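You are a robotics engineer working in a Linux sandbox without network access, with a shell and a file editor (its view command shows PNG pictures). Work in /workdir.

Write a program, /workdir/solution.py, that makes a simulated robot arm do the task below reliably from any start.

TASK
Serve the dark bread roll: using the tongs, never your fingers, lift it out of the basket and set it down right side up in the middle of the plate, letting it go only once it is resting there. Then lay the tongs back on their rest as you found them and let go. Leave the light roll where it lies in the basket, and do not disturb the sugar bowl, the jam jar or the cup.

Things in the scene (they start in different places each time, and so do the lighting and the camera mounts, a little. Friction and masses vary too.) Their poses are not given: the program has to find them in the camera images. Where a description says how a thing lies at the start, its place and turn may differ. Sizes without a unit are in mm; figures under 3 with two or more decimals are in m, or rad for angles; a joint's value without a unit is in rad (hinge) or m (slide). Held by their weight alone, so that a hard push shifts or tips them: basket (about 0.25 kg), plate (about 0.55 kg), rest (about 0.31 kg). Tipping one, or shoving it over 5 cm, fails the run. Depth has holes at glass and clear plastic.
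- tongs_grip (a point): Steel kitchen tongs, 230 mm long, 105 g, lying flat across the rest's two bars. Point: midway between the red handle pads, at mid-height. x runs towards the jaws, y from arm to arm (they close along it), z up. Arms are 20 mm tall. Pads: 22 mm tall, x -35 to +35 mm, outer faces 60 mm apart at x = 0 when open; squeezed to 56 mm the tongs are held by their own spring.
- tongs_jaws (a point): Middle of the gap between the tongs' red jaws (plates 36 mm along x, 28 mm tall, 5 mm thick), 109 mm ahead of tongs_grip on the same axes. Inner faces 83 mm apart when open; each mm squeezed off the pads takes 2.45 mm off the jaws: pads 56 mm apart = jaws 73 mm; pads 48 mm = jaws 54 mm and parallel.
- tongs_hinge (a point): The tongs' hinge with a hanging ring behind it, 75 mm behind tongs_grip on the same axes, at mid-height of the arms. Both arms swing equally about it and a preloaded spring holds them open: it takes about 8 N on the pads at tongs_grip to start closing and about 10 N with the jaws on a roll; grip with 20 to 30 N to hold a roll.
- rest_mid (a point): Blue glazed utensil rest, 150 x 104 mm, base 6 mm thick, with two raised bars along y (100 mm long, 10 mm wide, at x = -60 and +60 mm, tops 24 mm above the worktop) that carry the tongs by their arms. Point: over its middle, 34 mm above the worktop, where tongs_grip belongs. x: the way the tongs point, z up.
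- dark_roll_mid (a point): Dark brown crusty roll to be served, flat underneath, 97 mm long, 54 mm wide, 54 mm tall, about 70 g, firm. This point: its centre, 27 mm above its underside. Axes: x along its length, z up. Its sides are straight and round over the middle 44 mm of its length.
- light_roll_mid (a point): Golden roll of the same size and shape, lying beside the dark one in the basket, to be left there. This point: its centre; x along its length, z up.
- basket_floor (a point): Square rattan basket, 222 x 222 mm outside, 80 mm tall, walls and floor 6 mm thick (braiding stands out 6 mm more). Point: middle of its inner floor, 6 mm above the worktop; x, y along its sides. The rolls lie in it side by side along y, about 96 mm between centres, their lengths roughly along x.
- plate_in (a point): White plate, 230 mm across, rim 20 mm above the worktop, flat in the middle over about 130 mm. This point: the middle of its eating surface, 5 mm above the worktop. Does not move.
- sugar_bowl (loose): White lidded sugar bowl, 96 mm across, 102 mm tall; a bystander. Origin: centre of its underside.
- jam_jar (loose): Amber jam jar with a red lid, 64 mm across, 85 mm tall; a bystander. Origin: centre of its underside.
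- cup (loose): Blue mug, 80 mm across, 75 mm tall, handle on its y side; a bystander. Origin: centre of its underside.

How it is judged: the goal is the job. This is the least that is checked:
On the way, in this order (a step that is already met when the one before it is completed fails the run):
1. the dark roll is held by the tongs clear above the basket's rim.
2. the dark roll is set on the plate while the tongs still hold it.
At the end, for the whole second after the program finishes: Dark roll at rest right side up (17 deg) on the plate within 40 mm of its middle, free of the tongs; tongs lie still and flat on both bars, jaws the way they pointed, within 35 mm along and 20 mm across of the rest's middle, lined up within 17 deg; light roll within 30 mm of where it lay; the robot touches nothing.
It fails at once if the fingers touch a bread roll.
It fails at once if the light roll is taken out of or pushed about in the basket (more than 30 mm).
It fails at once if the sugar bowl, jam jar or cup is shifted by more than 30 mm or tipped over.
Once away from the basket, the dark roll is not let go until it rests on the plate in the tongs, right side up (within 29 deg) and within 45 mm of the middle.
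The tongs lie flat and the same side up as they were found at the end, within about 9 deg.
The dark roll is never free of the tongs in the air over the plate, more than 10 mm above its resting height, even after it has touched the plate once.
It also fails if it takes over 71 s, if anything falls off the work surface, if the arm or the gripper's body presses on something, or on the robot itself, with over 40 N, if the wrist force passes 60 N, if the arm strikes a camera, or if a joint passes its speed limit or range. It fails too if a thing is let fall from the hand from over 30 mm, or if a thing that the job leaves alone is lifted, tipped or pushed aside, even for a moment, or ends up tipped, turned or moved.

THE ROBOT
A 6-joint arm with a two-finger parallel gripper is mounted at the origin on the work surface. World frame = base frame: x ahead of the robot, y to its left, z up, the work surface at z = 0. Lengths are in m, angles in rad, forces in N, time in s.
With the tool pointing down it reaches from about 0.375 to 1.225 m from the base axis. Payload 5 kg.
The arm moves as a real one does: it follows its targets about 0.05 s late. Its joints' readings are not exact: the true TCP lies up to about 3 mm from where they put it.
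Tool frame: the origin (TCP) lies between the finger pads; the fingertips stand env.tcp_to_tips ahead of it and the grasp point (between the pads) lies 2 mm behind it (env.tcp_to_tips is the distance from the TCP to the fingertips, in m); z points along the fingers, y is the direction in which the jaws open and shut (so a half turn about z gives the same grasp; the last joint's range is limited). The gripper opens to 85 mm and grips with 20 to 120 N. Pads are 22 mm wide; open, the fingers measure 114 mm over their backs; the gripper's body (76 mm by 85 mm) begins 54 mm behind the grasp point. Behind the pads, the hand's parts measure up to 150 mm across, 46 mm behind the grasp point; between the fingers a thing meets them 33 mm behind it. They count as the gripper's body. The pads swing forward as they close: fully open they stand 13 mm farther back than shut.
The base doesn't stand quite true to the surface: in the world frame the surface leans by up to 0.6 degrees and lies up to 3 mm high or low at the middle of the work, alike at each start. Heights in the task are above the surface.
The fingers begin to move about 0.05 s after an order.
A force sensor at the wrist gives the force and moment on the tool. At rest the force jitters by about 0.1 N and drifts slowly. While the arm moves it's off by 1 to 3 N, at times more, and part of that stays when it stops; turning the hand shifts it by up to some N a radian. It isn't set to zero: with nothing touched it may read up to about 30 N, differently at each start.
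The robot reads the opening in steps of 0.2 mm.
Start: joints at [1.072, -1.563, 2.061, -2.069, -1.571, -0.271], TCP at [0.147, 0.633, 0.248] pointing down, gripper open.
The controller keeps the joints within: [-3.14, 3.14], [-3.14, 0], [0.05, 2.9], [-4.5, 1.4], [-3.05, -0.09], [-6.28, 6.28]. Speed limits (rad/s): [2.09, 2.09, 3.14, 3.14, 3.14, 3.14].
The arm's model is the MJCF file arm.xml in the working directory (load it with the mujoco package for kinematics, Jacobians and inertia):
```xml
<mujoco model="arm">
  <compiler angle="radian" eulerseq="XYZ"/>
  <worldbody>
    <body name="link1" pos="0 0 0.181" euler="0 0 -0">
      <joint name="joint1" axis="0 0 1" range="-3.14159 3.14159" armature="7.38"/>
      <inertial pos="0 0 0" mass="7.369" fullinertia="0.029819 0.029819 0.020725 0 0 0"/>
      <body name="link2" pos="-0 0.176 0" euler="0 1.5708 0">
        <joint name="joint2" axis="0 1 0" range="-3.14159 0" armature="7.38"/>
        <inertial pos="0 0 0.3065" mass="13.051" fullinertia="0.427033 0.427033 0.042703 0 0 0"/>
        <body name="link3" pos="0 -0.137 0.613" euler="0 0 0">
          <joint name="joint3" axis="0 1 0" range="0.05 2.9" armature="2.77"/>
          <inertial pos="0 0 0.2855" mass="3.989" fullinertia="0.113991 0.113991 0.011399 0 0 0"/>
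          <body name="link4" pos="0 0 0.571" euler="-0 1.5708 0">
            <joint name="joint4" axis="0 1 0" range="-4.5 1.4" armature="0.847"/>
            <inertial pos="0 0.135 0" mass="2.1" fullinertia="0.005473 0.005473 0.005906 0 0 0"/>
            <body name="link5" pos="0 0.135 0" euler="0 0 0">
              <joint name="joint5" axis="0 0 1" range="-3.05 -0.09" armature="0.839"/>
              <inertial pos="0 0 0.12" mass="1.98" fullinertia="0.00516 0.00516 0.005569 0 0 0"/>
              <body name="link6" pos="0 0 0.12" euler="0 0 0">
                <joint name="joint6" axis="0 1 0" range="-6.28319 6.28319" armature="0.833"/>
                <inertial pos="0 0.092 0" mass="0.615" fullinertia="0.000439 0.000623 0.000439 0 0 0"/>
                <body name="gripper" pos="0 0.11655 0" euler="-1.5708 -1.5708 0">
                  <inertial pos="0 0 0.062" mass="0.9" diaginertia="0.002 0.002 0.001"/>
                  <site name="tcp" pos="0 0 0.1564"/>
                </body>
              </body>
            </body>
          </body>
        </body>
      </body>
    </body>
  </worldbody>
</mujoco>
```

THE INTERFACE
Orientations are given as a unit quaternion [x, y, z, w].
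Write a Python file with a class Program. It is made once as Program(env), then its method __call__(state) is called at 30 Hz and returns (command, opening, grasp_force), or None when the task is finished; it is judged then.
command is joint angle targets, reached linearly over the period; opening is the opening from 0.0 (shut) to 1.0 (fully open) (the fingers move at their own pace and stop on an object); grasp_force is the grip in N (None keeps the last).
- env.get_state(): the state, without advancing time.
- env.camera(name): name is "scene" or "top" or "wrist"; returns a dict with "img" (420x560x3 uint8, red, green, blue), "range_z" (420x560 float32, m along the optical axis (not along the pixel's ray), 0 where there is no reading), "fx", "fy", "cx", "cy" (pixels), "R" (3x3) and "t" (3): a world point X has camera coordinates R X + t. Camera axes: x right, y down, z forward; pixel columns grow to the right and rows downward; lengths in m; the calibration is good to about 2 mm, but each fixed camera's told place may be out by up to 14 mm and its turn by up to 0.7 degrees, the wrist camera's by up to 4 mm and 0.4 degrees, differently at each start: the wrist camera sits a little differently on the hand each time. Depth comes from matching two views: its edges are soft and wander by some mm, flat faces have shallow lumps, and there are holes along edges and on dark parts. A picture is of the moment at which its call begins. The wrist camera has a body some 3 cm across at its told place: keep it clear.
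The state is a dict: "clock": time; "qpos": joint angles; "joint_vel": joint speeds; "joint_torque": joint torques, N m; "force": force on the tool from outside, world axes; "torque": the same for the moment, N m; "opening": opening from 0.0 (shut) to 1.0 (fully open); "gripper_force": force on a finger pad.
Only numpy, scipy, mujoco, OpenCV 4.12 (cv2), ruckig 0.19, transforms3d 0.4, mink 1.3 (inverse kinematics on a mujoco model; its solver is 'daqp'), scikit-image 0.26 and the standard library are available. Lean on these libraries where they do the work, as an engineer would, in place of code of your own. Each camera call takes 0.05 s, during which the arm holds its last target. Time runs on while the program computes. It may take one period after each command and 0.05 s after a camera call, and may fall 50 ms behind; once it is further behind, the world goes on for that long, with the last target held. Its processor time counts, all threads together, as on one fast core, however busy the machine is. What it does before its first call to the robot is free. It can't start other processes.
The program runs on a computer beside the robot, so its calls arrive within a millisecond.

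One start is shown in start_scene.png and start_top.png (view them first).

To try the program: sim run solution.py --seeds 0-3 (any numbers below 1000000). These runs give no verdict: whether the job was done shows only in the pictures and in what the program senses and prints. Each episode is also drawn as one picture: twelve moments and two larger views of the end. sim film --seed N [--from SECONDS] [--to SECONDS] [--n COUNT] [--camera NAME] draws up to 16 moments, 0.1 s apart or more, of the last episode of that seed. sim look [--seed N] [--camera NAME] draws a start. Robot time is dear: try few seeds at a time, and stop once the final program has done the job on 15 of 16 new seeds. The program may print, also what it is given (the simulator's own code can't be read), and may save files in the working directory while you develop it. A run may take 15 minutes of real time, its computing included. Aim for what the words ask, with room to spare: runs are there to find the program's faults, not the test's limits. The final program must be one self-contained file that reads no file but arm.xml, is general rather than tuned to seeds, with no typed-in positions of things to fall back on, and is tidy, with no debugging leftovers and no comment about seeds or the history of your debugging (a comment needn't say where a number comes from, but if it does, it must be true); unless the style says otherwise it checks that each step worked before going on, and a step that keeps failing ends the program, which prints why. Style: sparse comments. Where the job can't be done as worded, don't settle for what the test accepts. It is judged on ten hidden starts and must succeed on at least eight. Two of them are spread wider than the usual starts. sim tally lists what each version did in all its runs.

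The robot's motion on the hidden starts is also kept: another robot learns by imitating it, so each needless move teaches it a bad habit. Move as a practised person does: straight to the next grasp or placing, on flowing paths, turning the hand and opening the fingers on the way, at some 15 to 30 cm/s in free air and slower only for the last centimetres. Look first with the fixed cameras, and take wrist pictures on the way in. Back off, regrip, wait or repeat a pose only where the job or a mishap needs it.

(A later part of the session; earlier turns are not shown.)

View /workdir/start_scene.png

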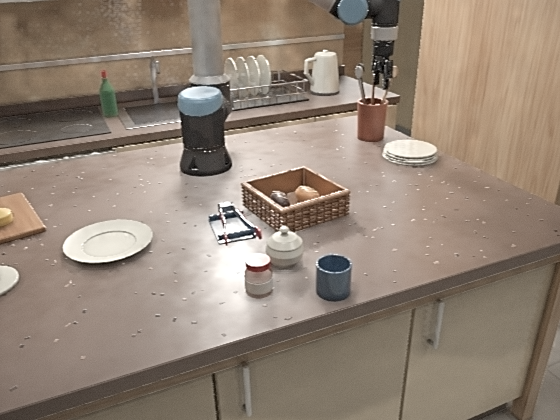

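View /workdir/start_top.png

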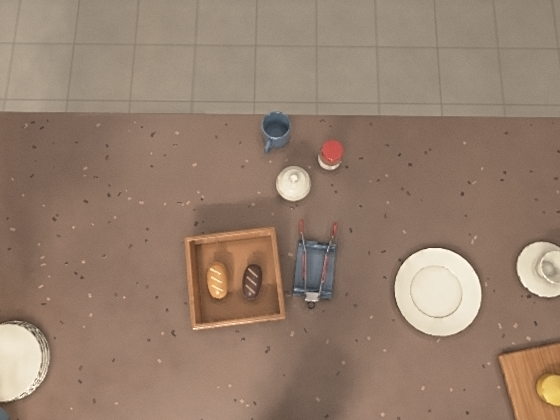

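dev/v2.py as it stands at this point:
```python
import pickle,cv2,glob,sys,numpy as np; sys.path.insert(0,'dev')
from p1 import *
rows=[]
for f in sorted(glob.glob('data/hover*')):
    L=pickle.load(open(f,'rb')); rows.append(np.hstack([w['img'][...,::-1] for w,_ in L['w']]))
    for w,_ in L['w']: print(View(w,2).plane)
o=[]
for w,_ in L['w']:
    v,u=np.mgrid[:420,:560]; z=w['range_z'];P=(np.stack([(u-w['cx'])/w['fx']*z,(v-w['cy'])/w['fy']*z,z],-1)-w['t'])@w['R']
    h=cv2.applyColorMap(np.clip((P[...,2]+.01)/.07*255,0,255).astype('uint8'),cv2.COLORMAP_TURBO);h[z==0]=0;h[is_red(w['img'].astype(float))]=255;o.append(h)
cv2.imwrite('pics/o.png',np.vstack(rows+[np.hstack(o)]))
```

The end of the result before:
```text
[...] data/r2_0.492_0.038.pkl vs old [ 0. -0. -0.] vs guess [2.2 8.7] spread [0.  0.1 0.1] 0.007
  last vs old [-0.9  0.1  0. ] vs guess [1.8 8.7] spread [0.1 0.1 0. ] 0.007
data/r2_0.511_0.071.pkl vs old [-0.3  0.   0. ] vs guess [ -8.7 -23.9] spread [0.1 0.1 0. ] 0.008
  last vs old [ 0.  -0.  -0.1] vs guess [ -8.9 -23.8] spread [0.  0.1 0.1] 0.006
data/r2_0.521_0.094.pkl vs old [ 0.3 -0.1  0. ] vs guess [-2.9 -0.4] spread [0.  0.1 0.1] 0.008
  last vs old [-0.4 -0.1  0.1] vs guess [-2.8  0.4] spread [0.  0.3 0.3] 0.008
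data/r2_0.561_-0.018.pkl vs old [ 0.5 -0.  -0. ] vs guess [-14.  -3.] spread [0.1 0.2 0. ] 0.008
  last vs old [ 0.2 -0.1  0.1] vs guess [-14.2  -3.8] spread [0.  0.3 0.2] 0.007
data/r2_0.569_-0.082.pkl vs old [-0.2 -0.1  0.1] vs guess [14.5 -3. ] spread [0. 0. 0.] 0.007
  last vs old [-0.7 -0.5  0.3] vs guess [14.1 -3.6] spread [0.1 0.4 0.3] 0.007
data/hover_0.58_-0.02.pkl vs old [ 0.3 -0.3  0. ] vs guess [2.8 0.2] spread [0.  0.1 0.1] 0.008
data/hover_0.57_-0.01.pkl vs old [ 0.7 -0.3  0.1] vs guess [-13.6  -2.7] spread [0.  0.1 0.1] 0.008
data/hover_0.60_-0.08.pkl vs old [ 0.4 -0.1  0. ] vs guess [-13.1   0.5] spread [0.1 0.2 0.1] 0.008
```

```bash
cd /workdir; sim run solution.py --seeds 103 | grep -v drawn; sim run solution.py --seeds 200-207
```

```text
seed 103: ran (22.52 s, 0.07 s of it while the program computed)
  peaks (forces smoothed over 0.04 s; joint_speed as a share of its limit): {'wrist_N': 7.91, 'joint_speed': 0.4}
  printed:
    Done: the roll is on the plate and the tongs are on their rest.
1 run
seed 200: ran (22.02 s, 0.07 s of it while the program computed)
  peaks (forces smoothed over 0.04 s; joint_speed as a share of its limit): {'wrist_N': 5.74, 'joint_speed': 0.33}
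  printed:
    Done: the roll is on the plate and the tongs are on their rest.
seed 201: ran (22.72 s, 0.07 s of it while the program computed)
  peaks (forces smoothed over 0.04 s; joint_speed as a share of its limit): {'wrist_N': 9.48, 'joint_speed': 0.37}
  printed:
    Done: the roll is on the plate and the tongs are on their rest.
seed 202: ran (22.28 s, 0.07 s of it while the program computed)
  peaks (forces smoothed over 0.04 s; joint_speed as a share of its limit): {'wrist_N': 6.24, 'joint_speed': 0.31}
  printed:
    Done: the roll is on the plate and the tongs are on their rest.
seed 203: ran (20.66 s, 0.07 s of it while the program computed)
  peaks (forces smoothed over 0.04 s; joint_speed as a share of its limit): {'wrist_N': 8.29, 'joint_speed': 0.34}
  printed:
    Done: the roll is on the plate and the tongs are on their rest.
seed 204: ran (22.15 s)
  peaks (forces smoothed over 0.04 s; joint_speed as a share of its limit): {'wrist_N': 8.64, 'joint_speed': 0.33}
  printed:
    Done: the roll is on the plate and the tongs are on their rest.
seed 205: ran (21.77 s, 0.05 s of it while the program computed)
  peaks (forces smoothed over 0.04 s; joint_speed as a share of its limit): {'wrist_N': 5.6, 'joint_speed': 0.32}
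  printed:
    Done: the roll is on the plate and the tongs are on their rest.
seed 206: ran (21.12 s, 0.07 s of it while the program computed)
  peaks (forces smoothed over 0.04 s; joint_speed as a share of its limit): {'wrist_N': 5.92, 'joint_speed': 0.31}
  printed:
    Done: the roll is on the plate and the tongs are on their rest.
seed 207: ran (21.28 s, 0.07 s of it while the program computed)
  peaks (forces smoothed over 0.04 s; joint_speed as a share of its limit): {'wrist_N': 6.2, 'joint_speed': 0.33}
  printed:
    Done: the roll is on the plate and the tongs are on their rest.
seed 200 drawn, picture: /workdir/pics/film_32_200.png
seed 201 drawn, picture: /workdir/pics/film_32_201.png
seed 202 drawn, picture: /workdir/pics/film_32_202.png
seed 203 drawn, picture: /workdir/pics/film_32_203.png
seed 204 drawn, picture: /workdir/pics/film_32_204.png
seed 205 drawn, picture: /workdir/pics/film_32_205.png
seed 206 drawn, picture: /workdir/pics/film_32_206.png
seed 207 drawn, picture: /workdir/pics/film_32_207.png
8 run
```

```bash
cd /workdir; cat > dev/ends.py <<'E'
import cv2,sys,numpy as np
ims=[]
for f in sys.argv[1:]:
    im=cv2.imread(f); ims.append(cv2.putText(cv2.resize(im[675:],None,fx=.75,fy=.75,interpolation=cv2.INTER_AREA),f[-7:-4],(380,30),0,.9,(0,255,0),2))
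cv2.imwrite('pics/o.png',np.vstack([np.hstack(ims[k:k+2]) for k in range(0,len(ims),2)]))
E
python dev/ends.py pics/film_32_20*.png; sim film --seed 203 --from 5.2 --to 12.5 --n 16
```

View /workdir/pics/o.png

```text
picture: /workdir/pics/part_0_203.png
```

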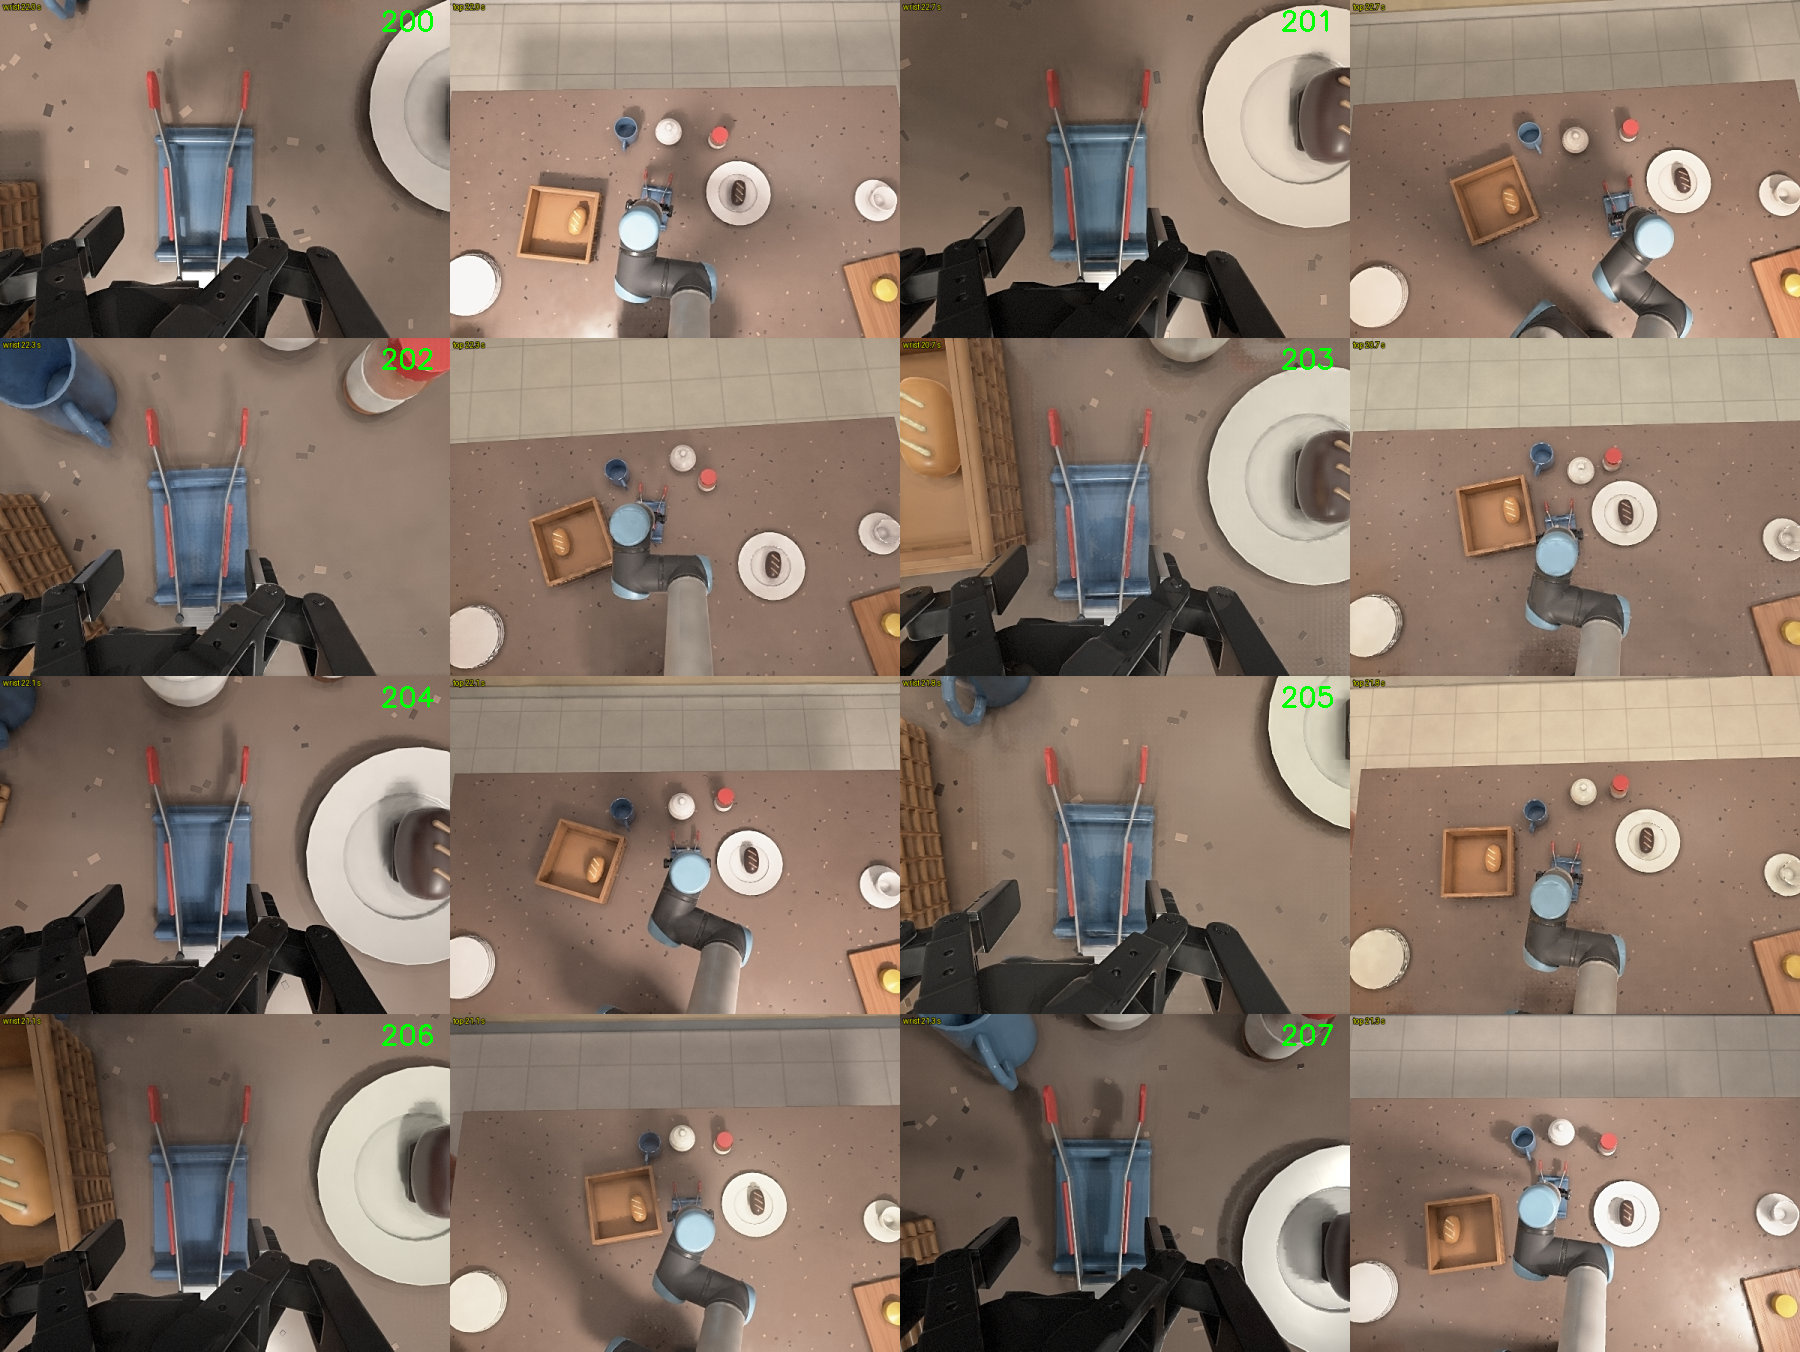

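View /workdir/pics/part_0_203.png

```bash
cd /workdir; sim run solution.py --seeds 208-215 | grep -v printed; python dev/ends.py $(ls pics/film_*_20[89].png pics/film_*_21[0-5].png)
```

View /workdir/pics/o.png

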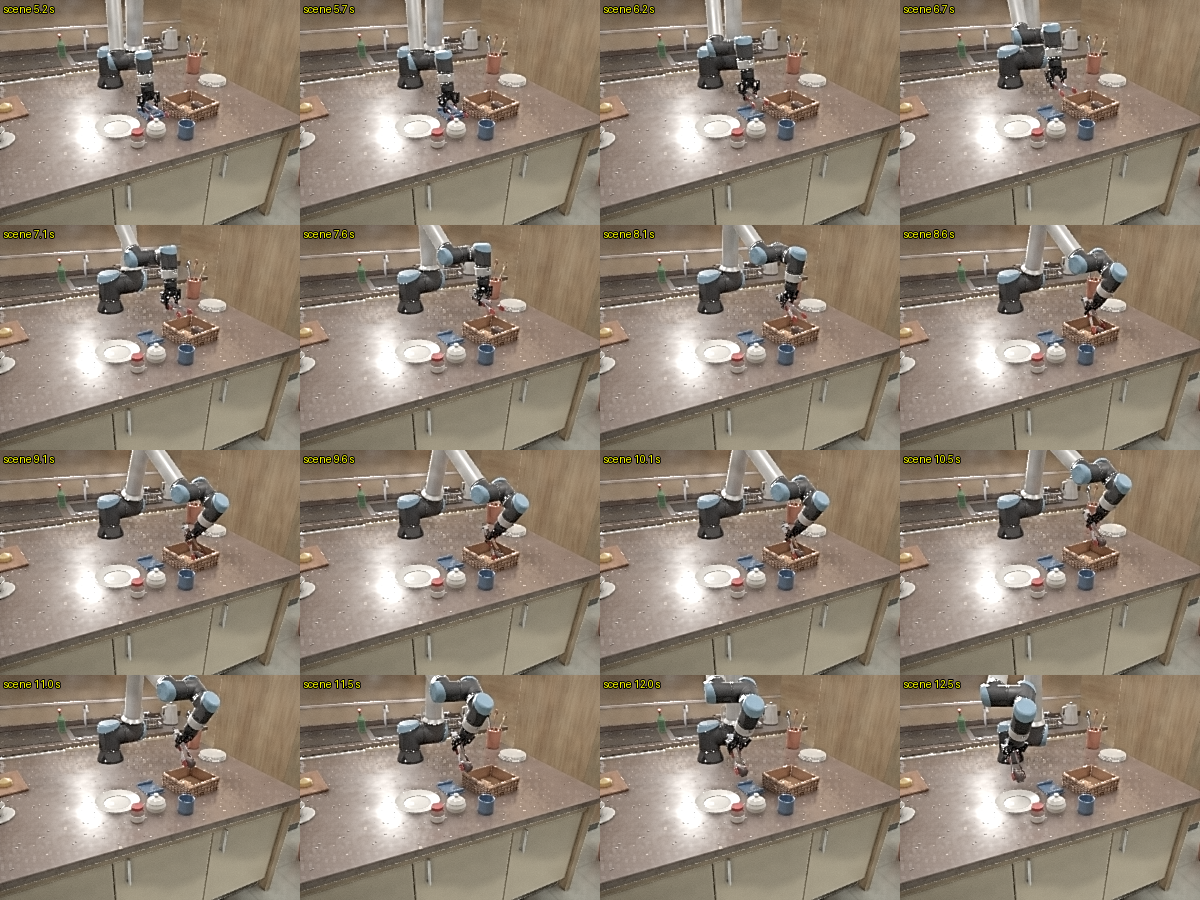

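```text
seed 208: ran (21.92 s, 0.07 s of it while the program computed)
  peaks (forces smoothed over 0.04 s; joint_speed as a share of its limit): {'wrist_N': 8.62, 'joint_speed': 0.3}
    Done: the roll is on the plate and the tongs are on their rest.
seed 209: ran (22.82 s, 0.07 s of it while the program computed)
  peaks (forces smoothed over 0.04 s; joint_speed as a share of its limit): {'wrist_N': 9.21, 'joint_speed': 0.32}
    Done: the roll is on the plate and the tongs are on their rest.
seed 210: ran (20.72 s, 0.07 s of it while the program computed)
  peaks (forces smoothed over 0.04 s; joint_speed as a share of its limit): {'wrist_N': 8.04, 'joint_speed': 0.31}
    Done: the roll is on the plate and the tongs are on their rest.
seed 211: ran (21.72 s, 0.07 s of it while the program computed)
  peaks (forces smoothed over 0.04 s; joint_speed as a share of its limit): {'wrist_N': 6.14, 'joint_speed': 0.33}
    Done: the roll is on the plate and the tongs are on their rest.
seed 212: ran (20.98 s)
  peaks (forces smoothed over 0.04 s; joint_speed as a share of its limit): {'wrist_N': 6.47, 'joint_speed': 0.42}
    Done: the roll is on the plate and the tongs are on their rest.
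seed 213: ran (21.41 s, 0.06 s of it while the program computed)
  peaks (forces smoothed over 0.04 s; joint_speed as a share of its limit): {'wrist_N': 10.02, 'joint_speed': 0.36}
    Done: the roll is on the plate and the tongs are on their rest.
seed 214: ran (22.12 s, 0.07 s of it while the program computed)
  peaks (forces smoothed over 0.04 s; joint_speed as a share of its limit): {'wrist_N': 6.05, 'joint_speed': 0.31}
    Done: the roll is on the plate and the tongs are on their rest.
seed 215: ran (21.76 s, 0.07 s of it while the program computed)
  peaks (forces smoothed over 0.04 s; joint_speed as a share of its limit): {'wrist_N': 5.33, 'joint_speed': 0.3}
    Done: the roll is on the plate and the tongs are on their rest.
seed 208 drawn, picture: /workdir/pics/film_40_208.png
seed 209 drawn, picture: /workdir/pics/film_40_209.png
seed 210 drawn, picture: /workdir/pics/film_40_210.png
seed 211 drawn, picture: /workdir/pics/film_40_211.png
seed 212 drawn, picture: /workdir/pics/film_40_212.png
seed 213 drawn, picture: /workdir/pics/film_40_213.png
seed 214 drawn, picture: /workdir/pics/film_40_214.png
seed 215 drawn, picture: /workdir/pics/film_40_215.png
8 run
```

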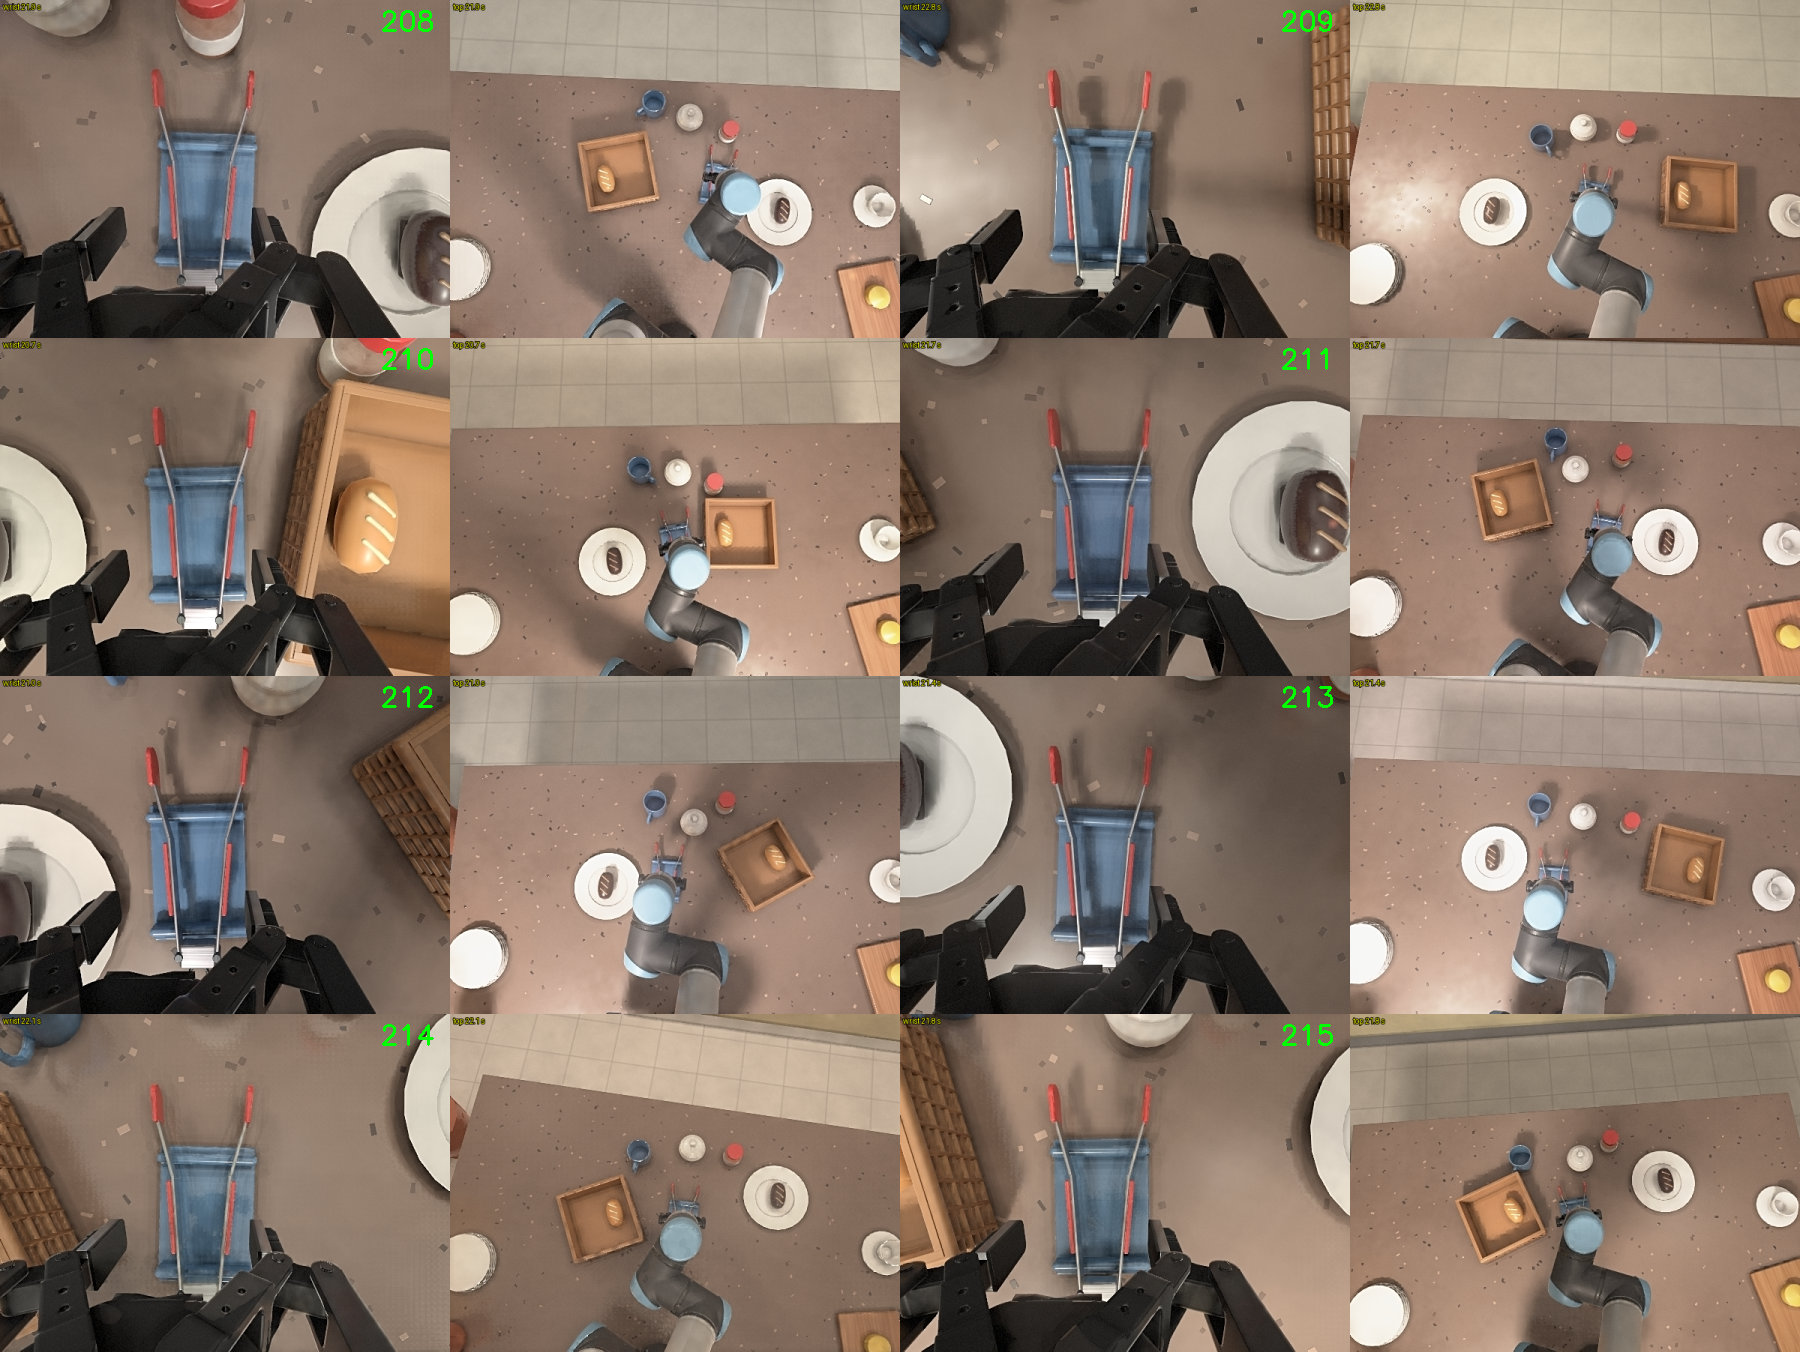

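```bash
cd /workdir; sim film --seed 210 --from 0 --to 20.7 --n 2 --camera top; sim tally; python - <<'E'
import cv2,glob,numpy as np
f=sorted(glob.glob('pics/part_*_210.png'))[-1];im=cv2.imread(f);print(im.shape)
g=cv2.cvtColor(im,cv2.COLOR_BGR2GRAY);w=g.shape[0]*4//3
a,b=g[:,:w],g[:,w:2*w];k=1100/w
cv2.imwrite('pics/o.png',cv2.resize(np.dstack([a,b,b]),None,fx=k,fy=k,interpolation=cv2.INTER_CUBIC))
E
sed -n '/^class Program/,$p' solution.py | tail -45
```

View /workdir/pics/o.png

```text
picture: /workdir/pics/part_1_210.png
version 1, dev/cap.py: 8 runs, on seeds 0-7; peak wrist force 0 N, highest fall 0 mm, largest shift of a thing to be left alone 0 mm
version 2, dev/hover.py: 3 runs, on seeds 0,2,5; peak wrist force 1 N, highest fall 0 mm, largest shift of a thing to be left alone 0 mm
version 3, dev/full.py: 2 runs, on seeds 0-1; peak wrist force 14 N, highest fall 3 mm, largest shift of a thing to be left alone 0 mm
version 4, dev/full.py: 4 runs, on seeds 2,4,6-7; peak wrist force 9 N, highest fall 3 mm, largest shift of a thing to be left alone 0 mm
version 5, dev/fault.py: 1 runs, on seeds 3; peak wrist force 10 N, highest fall 3 mm, largest shift of a thing to be left alone 0 mm
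version 6, solution.py: 4 runs, on seeds 100-103; peak wrist force 9 N, highest fall 3 mm, largest shift of a thing to be left alone 0 mm
version 7, dev/full.py: 1 runs, on seeds 103; peak wrist force 2 N, highest fall 0 mm, largest shift of a thing to be left alone 0 mm
version 8, solution.py as it stands: 17 runs, on seeds 103,200-215; peak wrist force 10 N, highest fall 3 mm, largest shift of a thing to be left alone 0 mm
(450, 1200, 3)
        yield from self.wait(0.1)

    def wait(self, seconds):
        for _ in range(round(seconds / DT)):
            yield

    def set_fingers(self, opening, speed):
        while abs(opening - self.opening) > 1e-6:
            self.opening += np.clip(opening - self.opening, -speed * DT, speed * DT)
            yield

    def follow(self, stroke, left=0.0, free_force=None):
        """Run until only so much of the stroke is left; given the force in free air, stop at a bump."""
        while stroke.left() > left:
            yield
            if free_force is not None and np.linalg.norm(self.state["force"] - free_force) > BUMP_FORCE:
                self.path.halt()
                raise Failure("something was in the way going down")

    def lift(self):
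        yield from self.follow(self.path.head_for(above(self.path.goal)), 0.06)

    def descend(self, pose):
        free_force = np.array(self.state["force"])
        yield from self.follow(self.path.head_for(pose + 0.015 * RAISE), 0.006, free_force)
        yield from self.follow(self.path.head_for(pose, 0.04), 0.0, free_force)

    def set_down(self, pose, margin, speed, support):
        """Lower to the margin above the pose, then creep on until the load is felt to rest."""
        yield from self.follow(self.path.head_for(pose + margin * RAISE), 0.001)
        lowest = pose - 0.012 * RAISE
        creep = self.path.head_for(lowest, speed)
        yield from self.wait(0.1)
        readings = [self.state["force"][2]]
        while creep.left() > 0:
            yield
            free_force = np.median(readings)
            readings.append(self.state["force"][2])
            if readings[-1] - free_force > TOUCH_FORCE and len(readings) > 4:
                self.path.halt()
                yield from self.wait(0.1)
                if self.state["force"][2] - free_force > TOUCH_FORCE:
                    return
                creep = self.path.head_for(lowest, speed)
        raise Failure(f"the {support} was not felt where it should be")
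```

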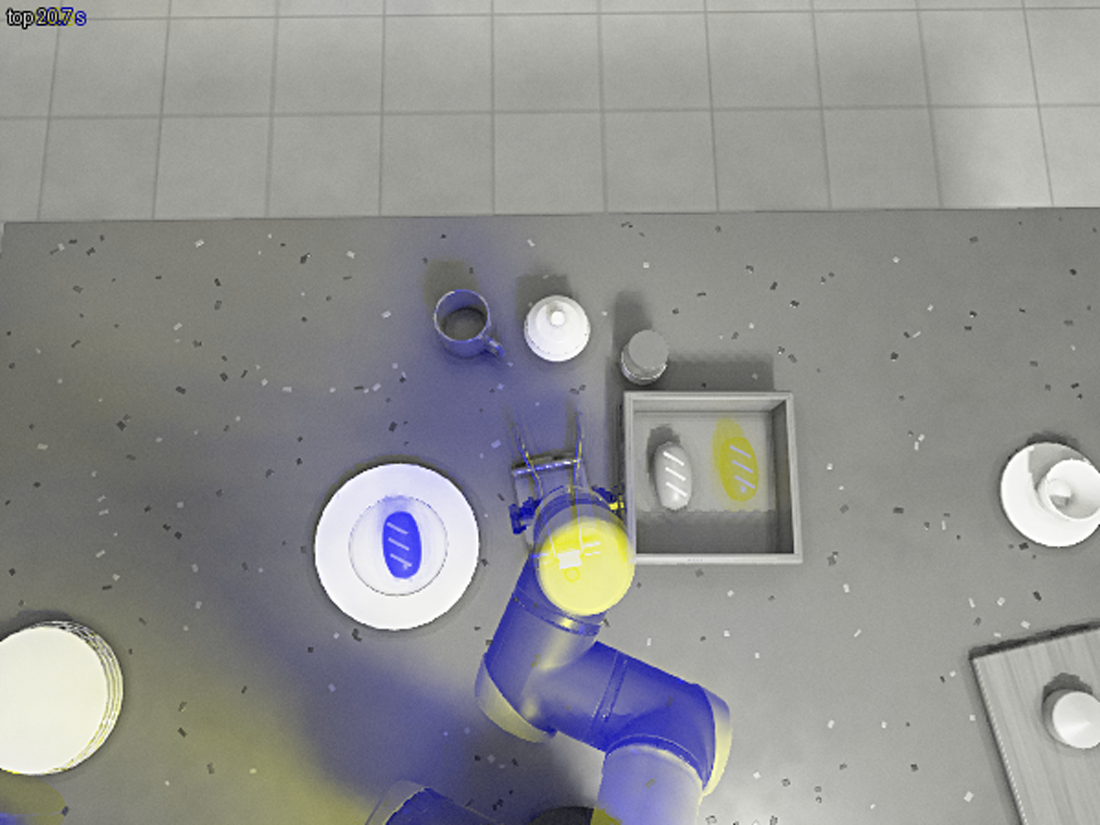

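```bash
cd /workdir; sim film --seed 210 --from 13.7 --to 15.2 --n 16 --camera wrist; sim film --seed 210 --from 18.5 --to 20.0 --n 16 --camera wrist; python - <<'E'
import cv2,numpy as np
cv2.imwrite('pics/o.png',np.vstack([cv2.imread(f'pics/part_{k}_210.png') for k in (2,3)]))
E
```

View /workdir/pics/o.png

```text
picture: /workdir/pics/part_2_210.png
picture: /workdir/pics/part_3_210.png
```

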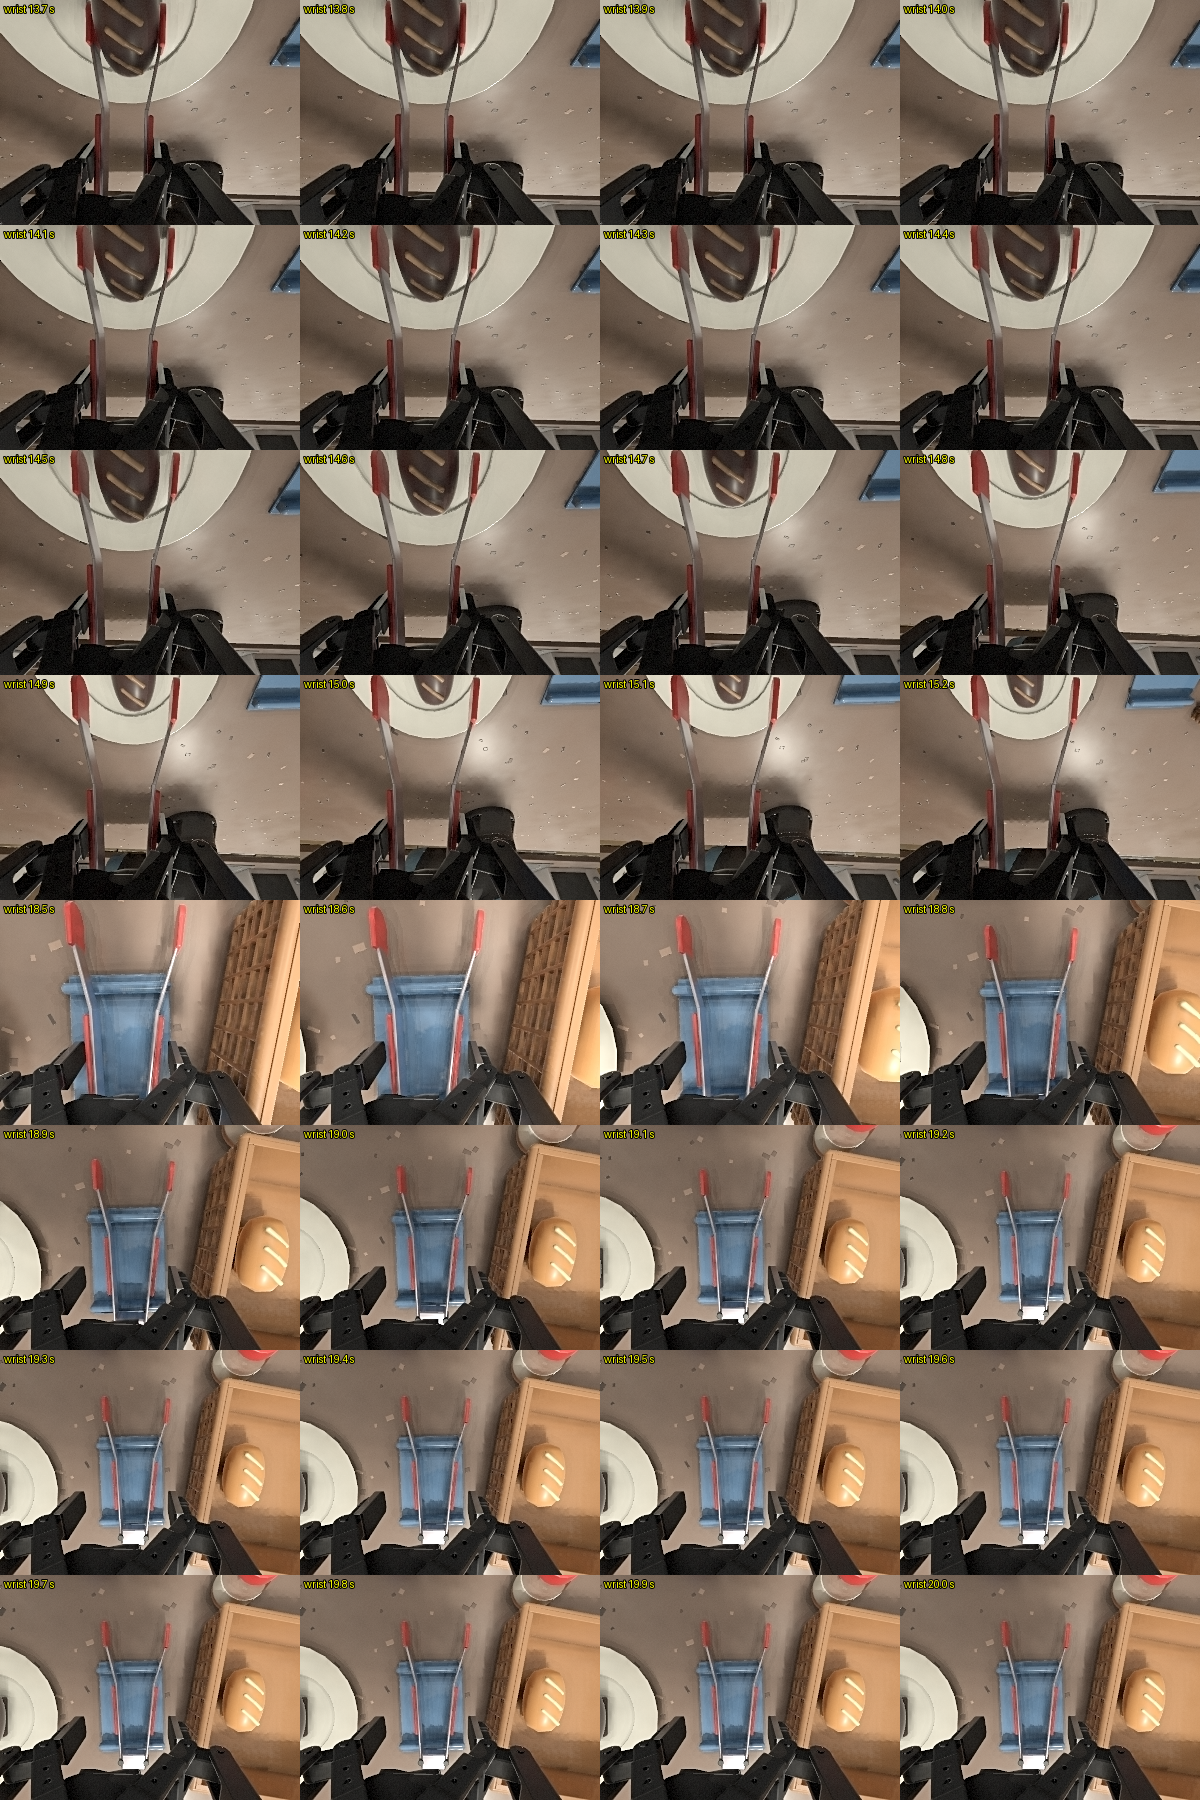

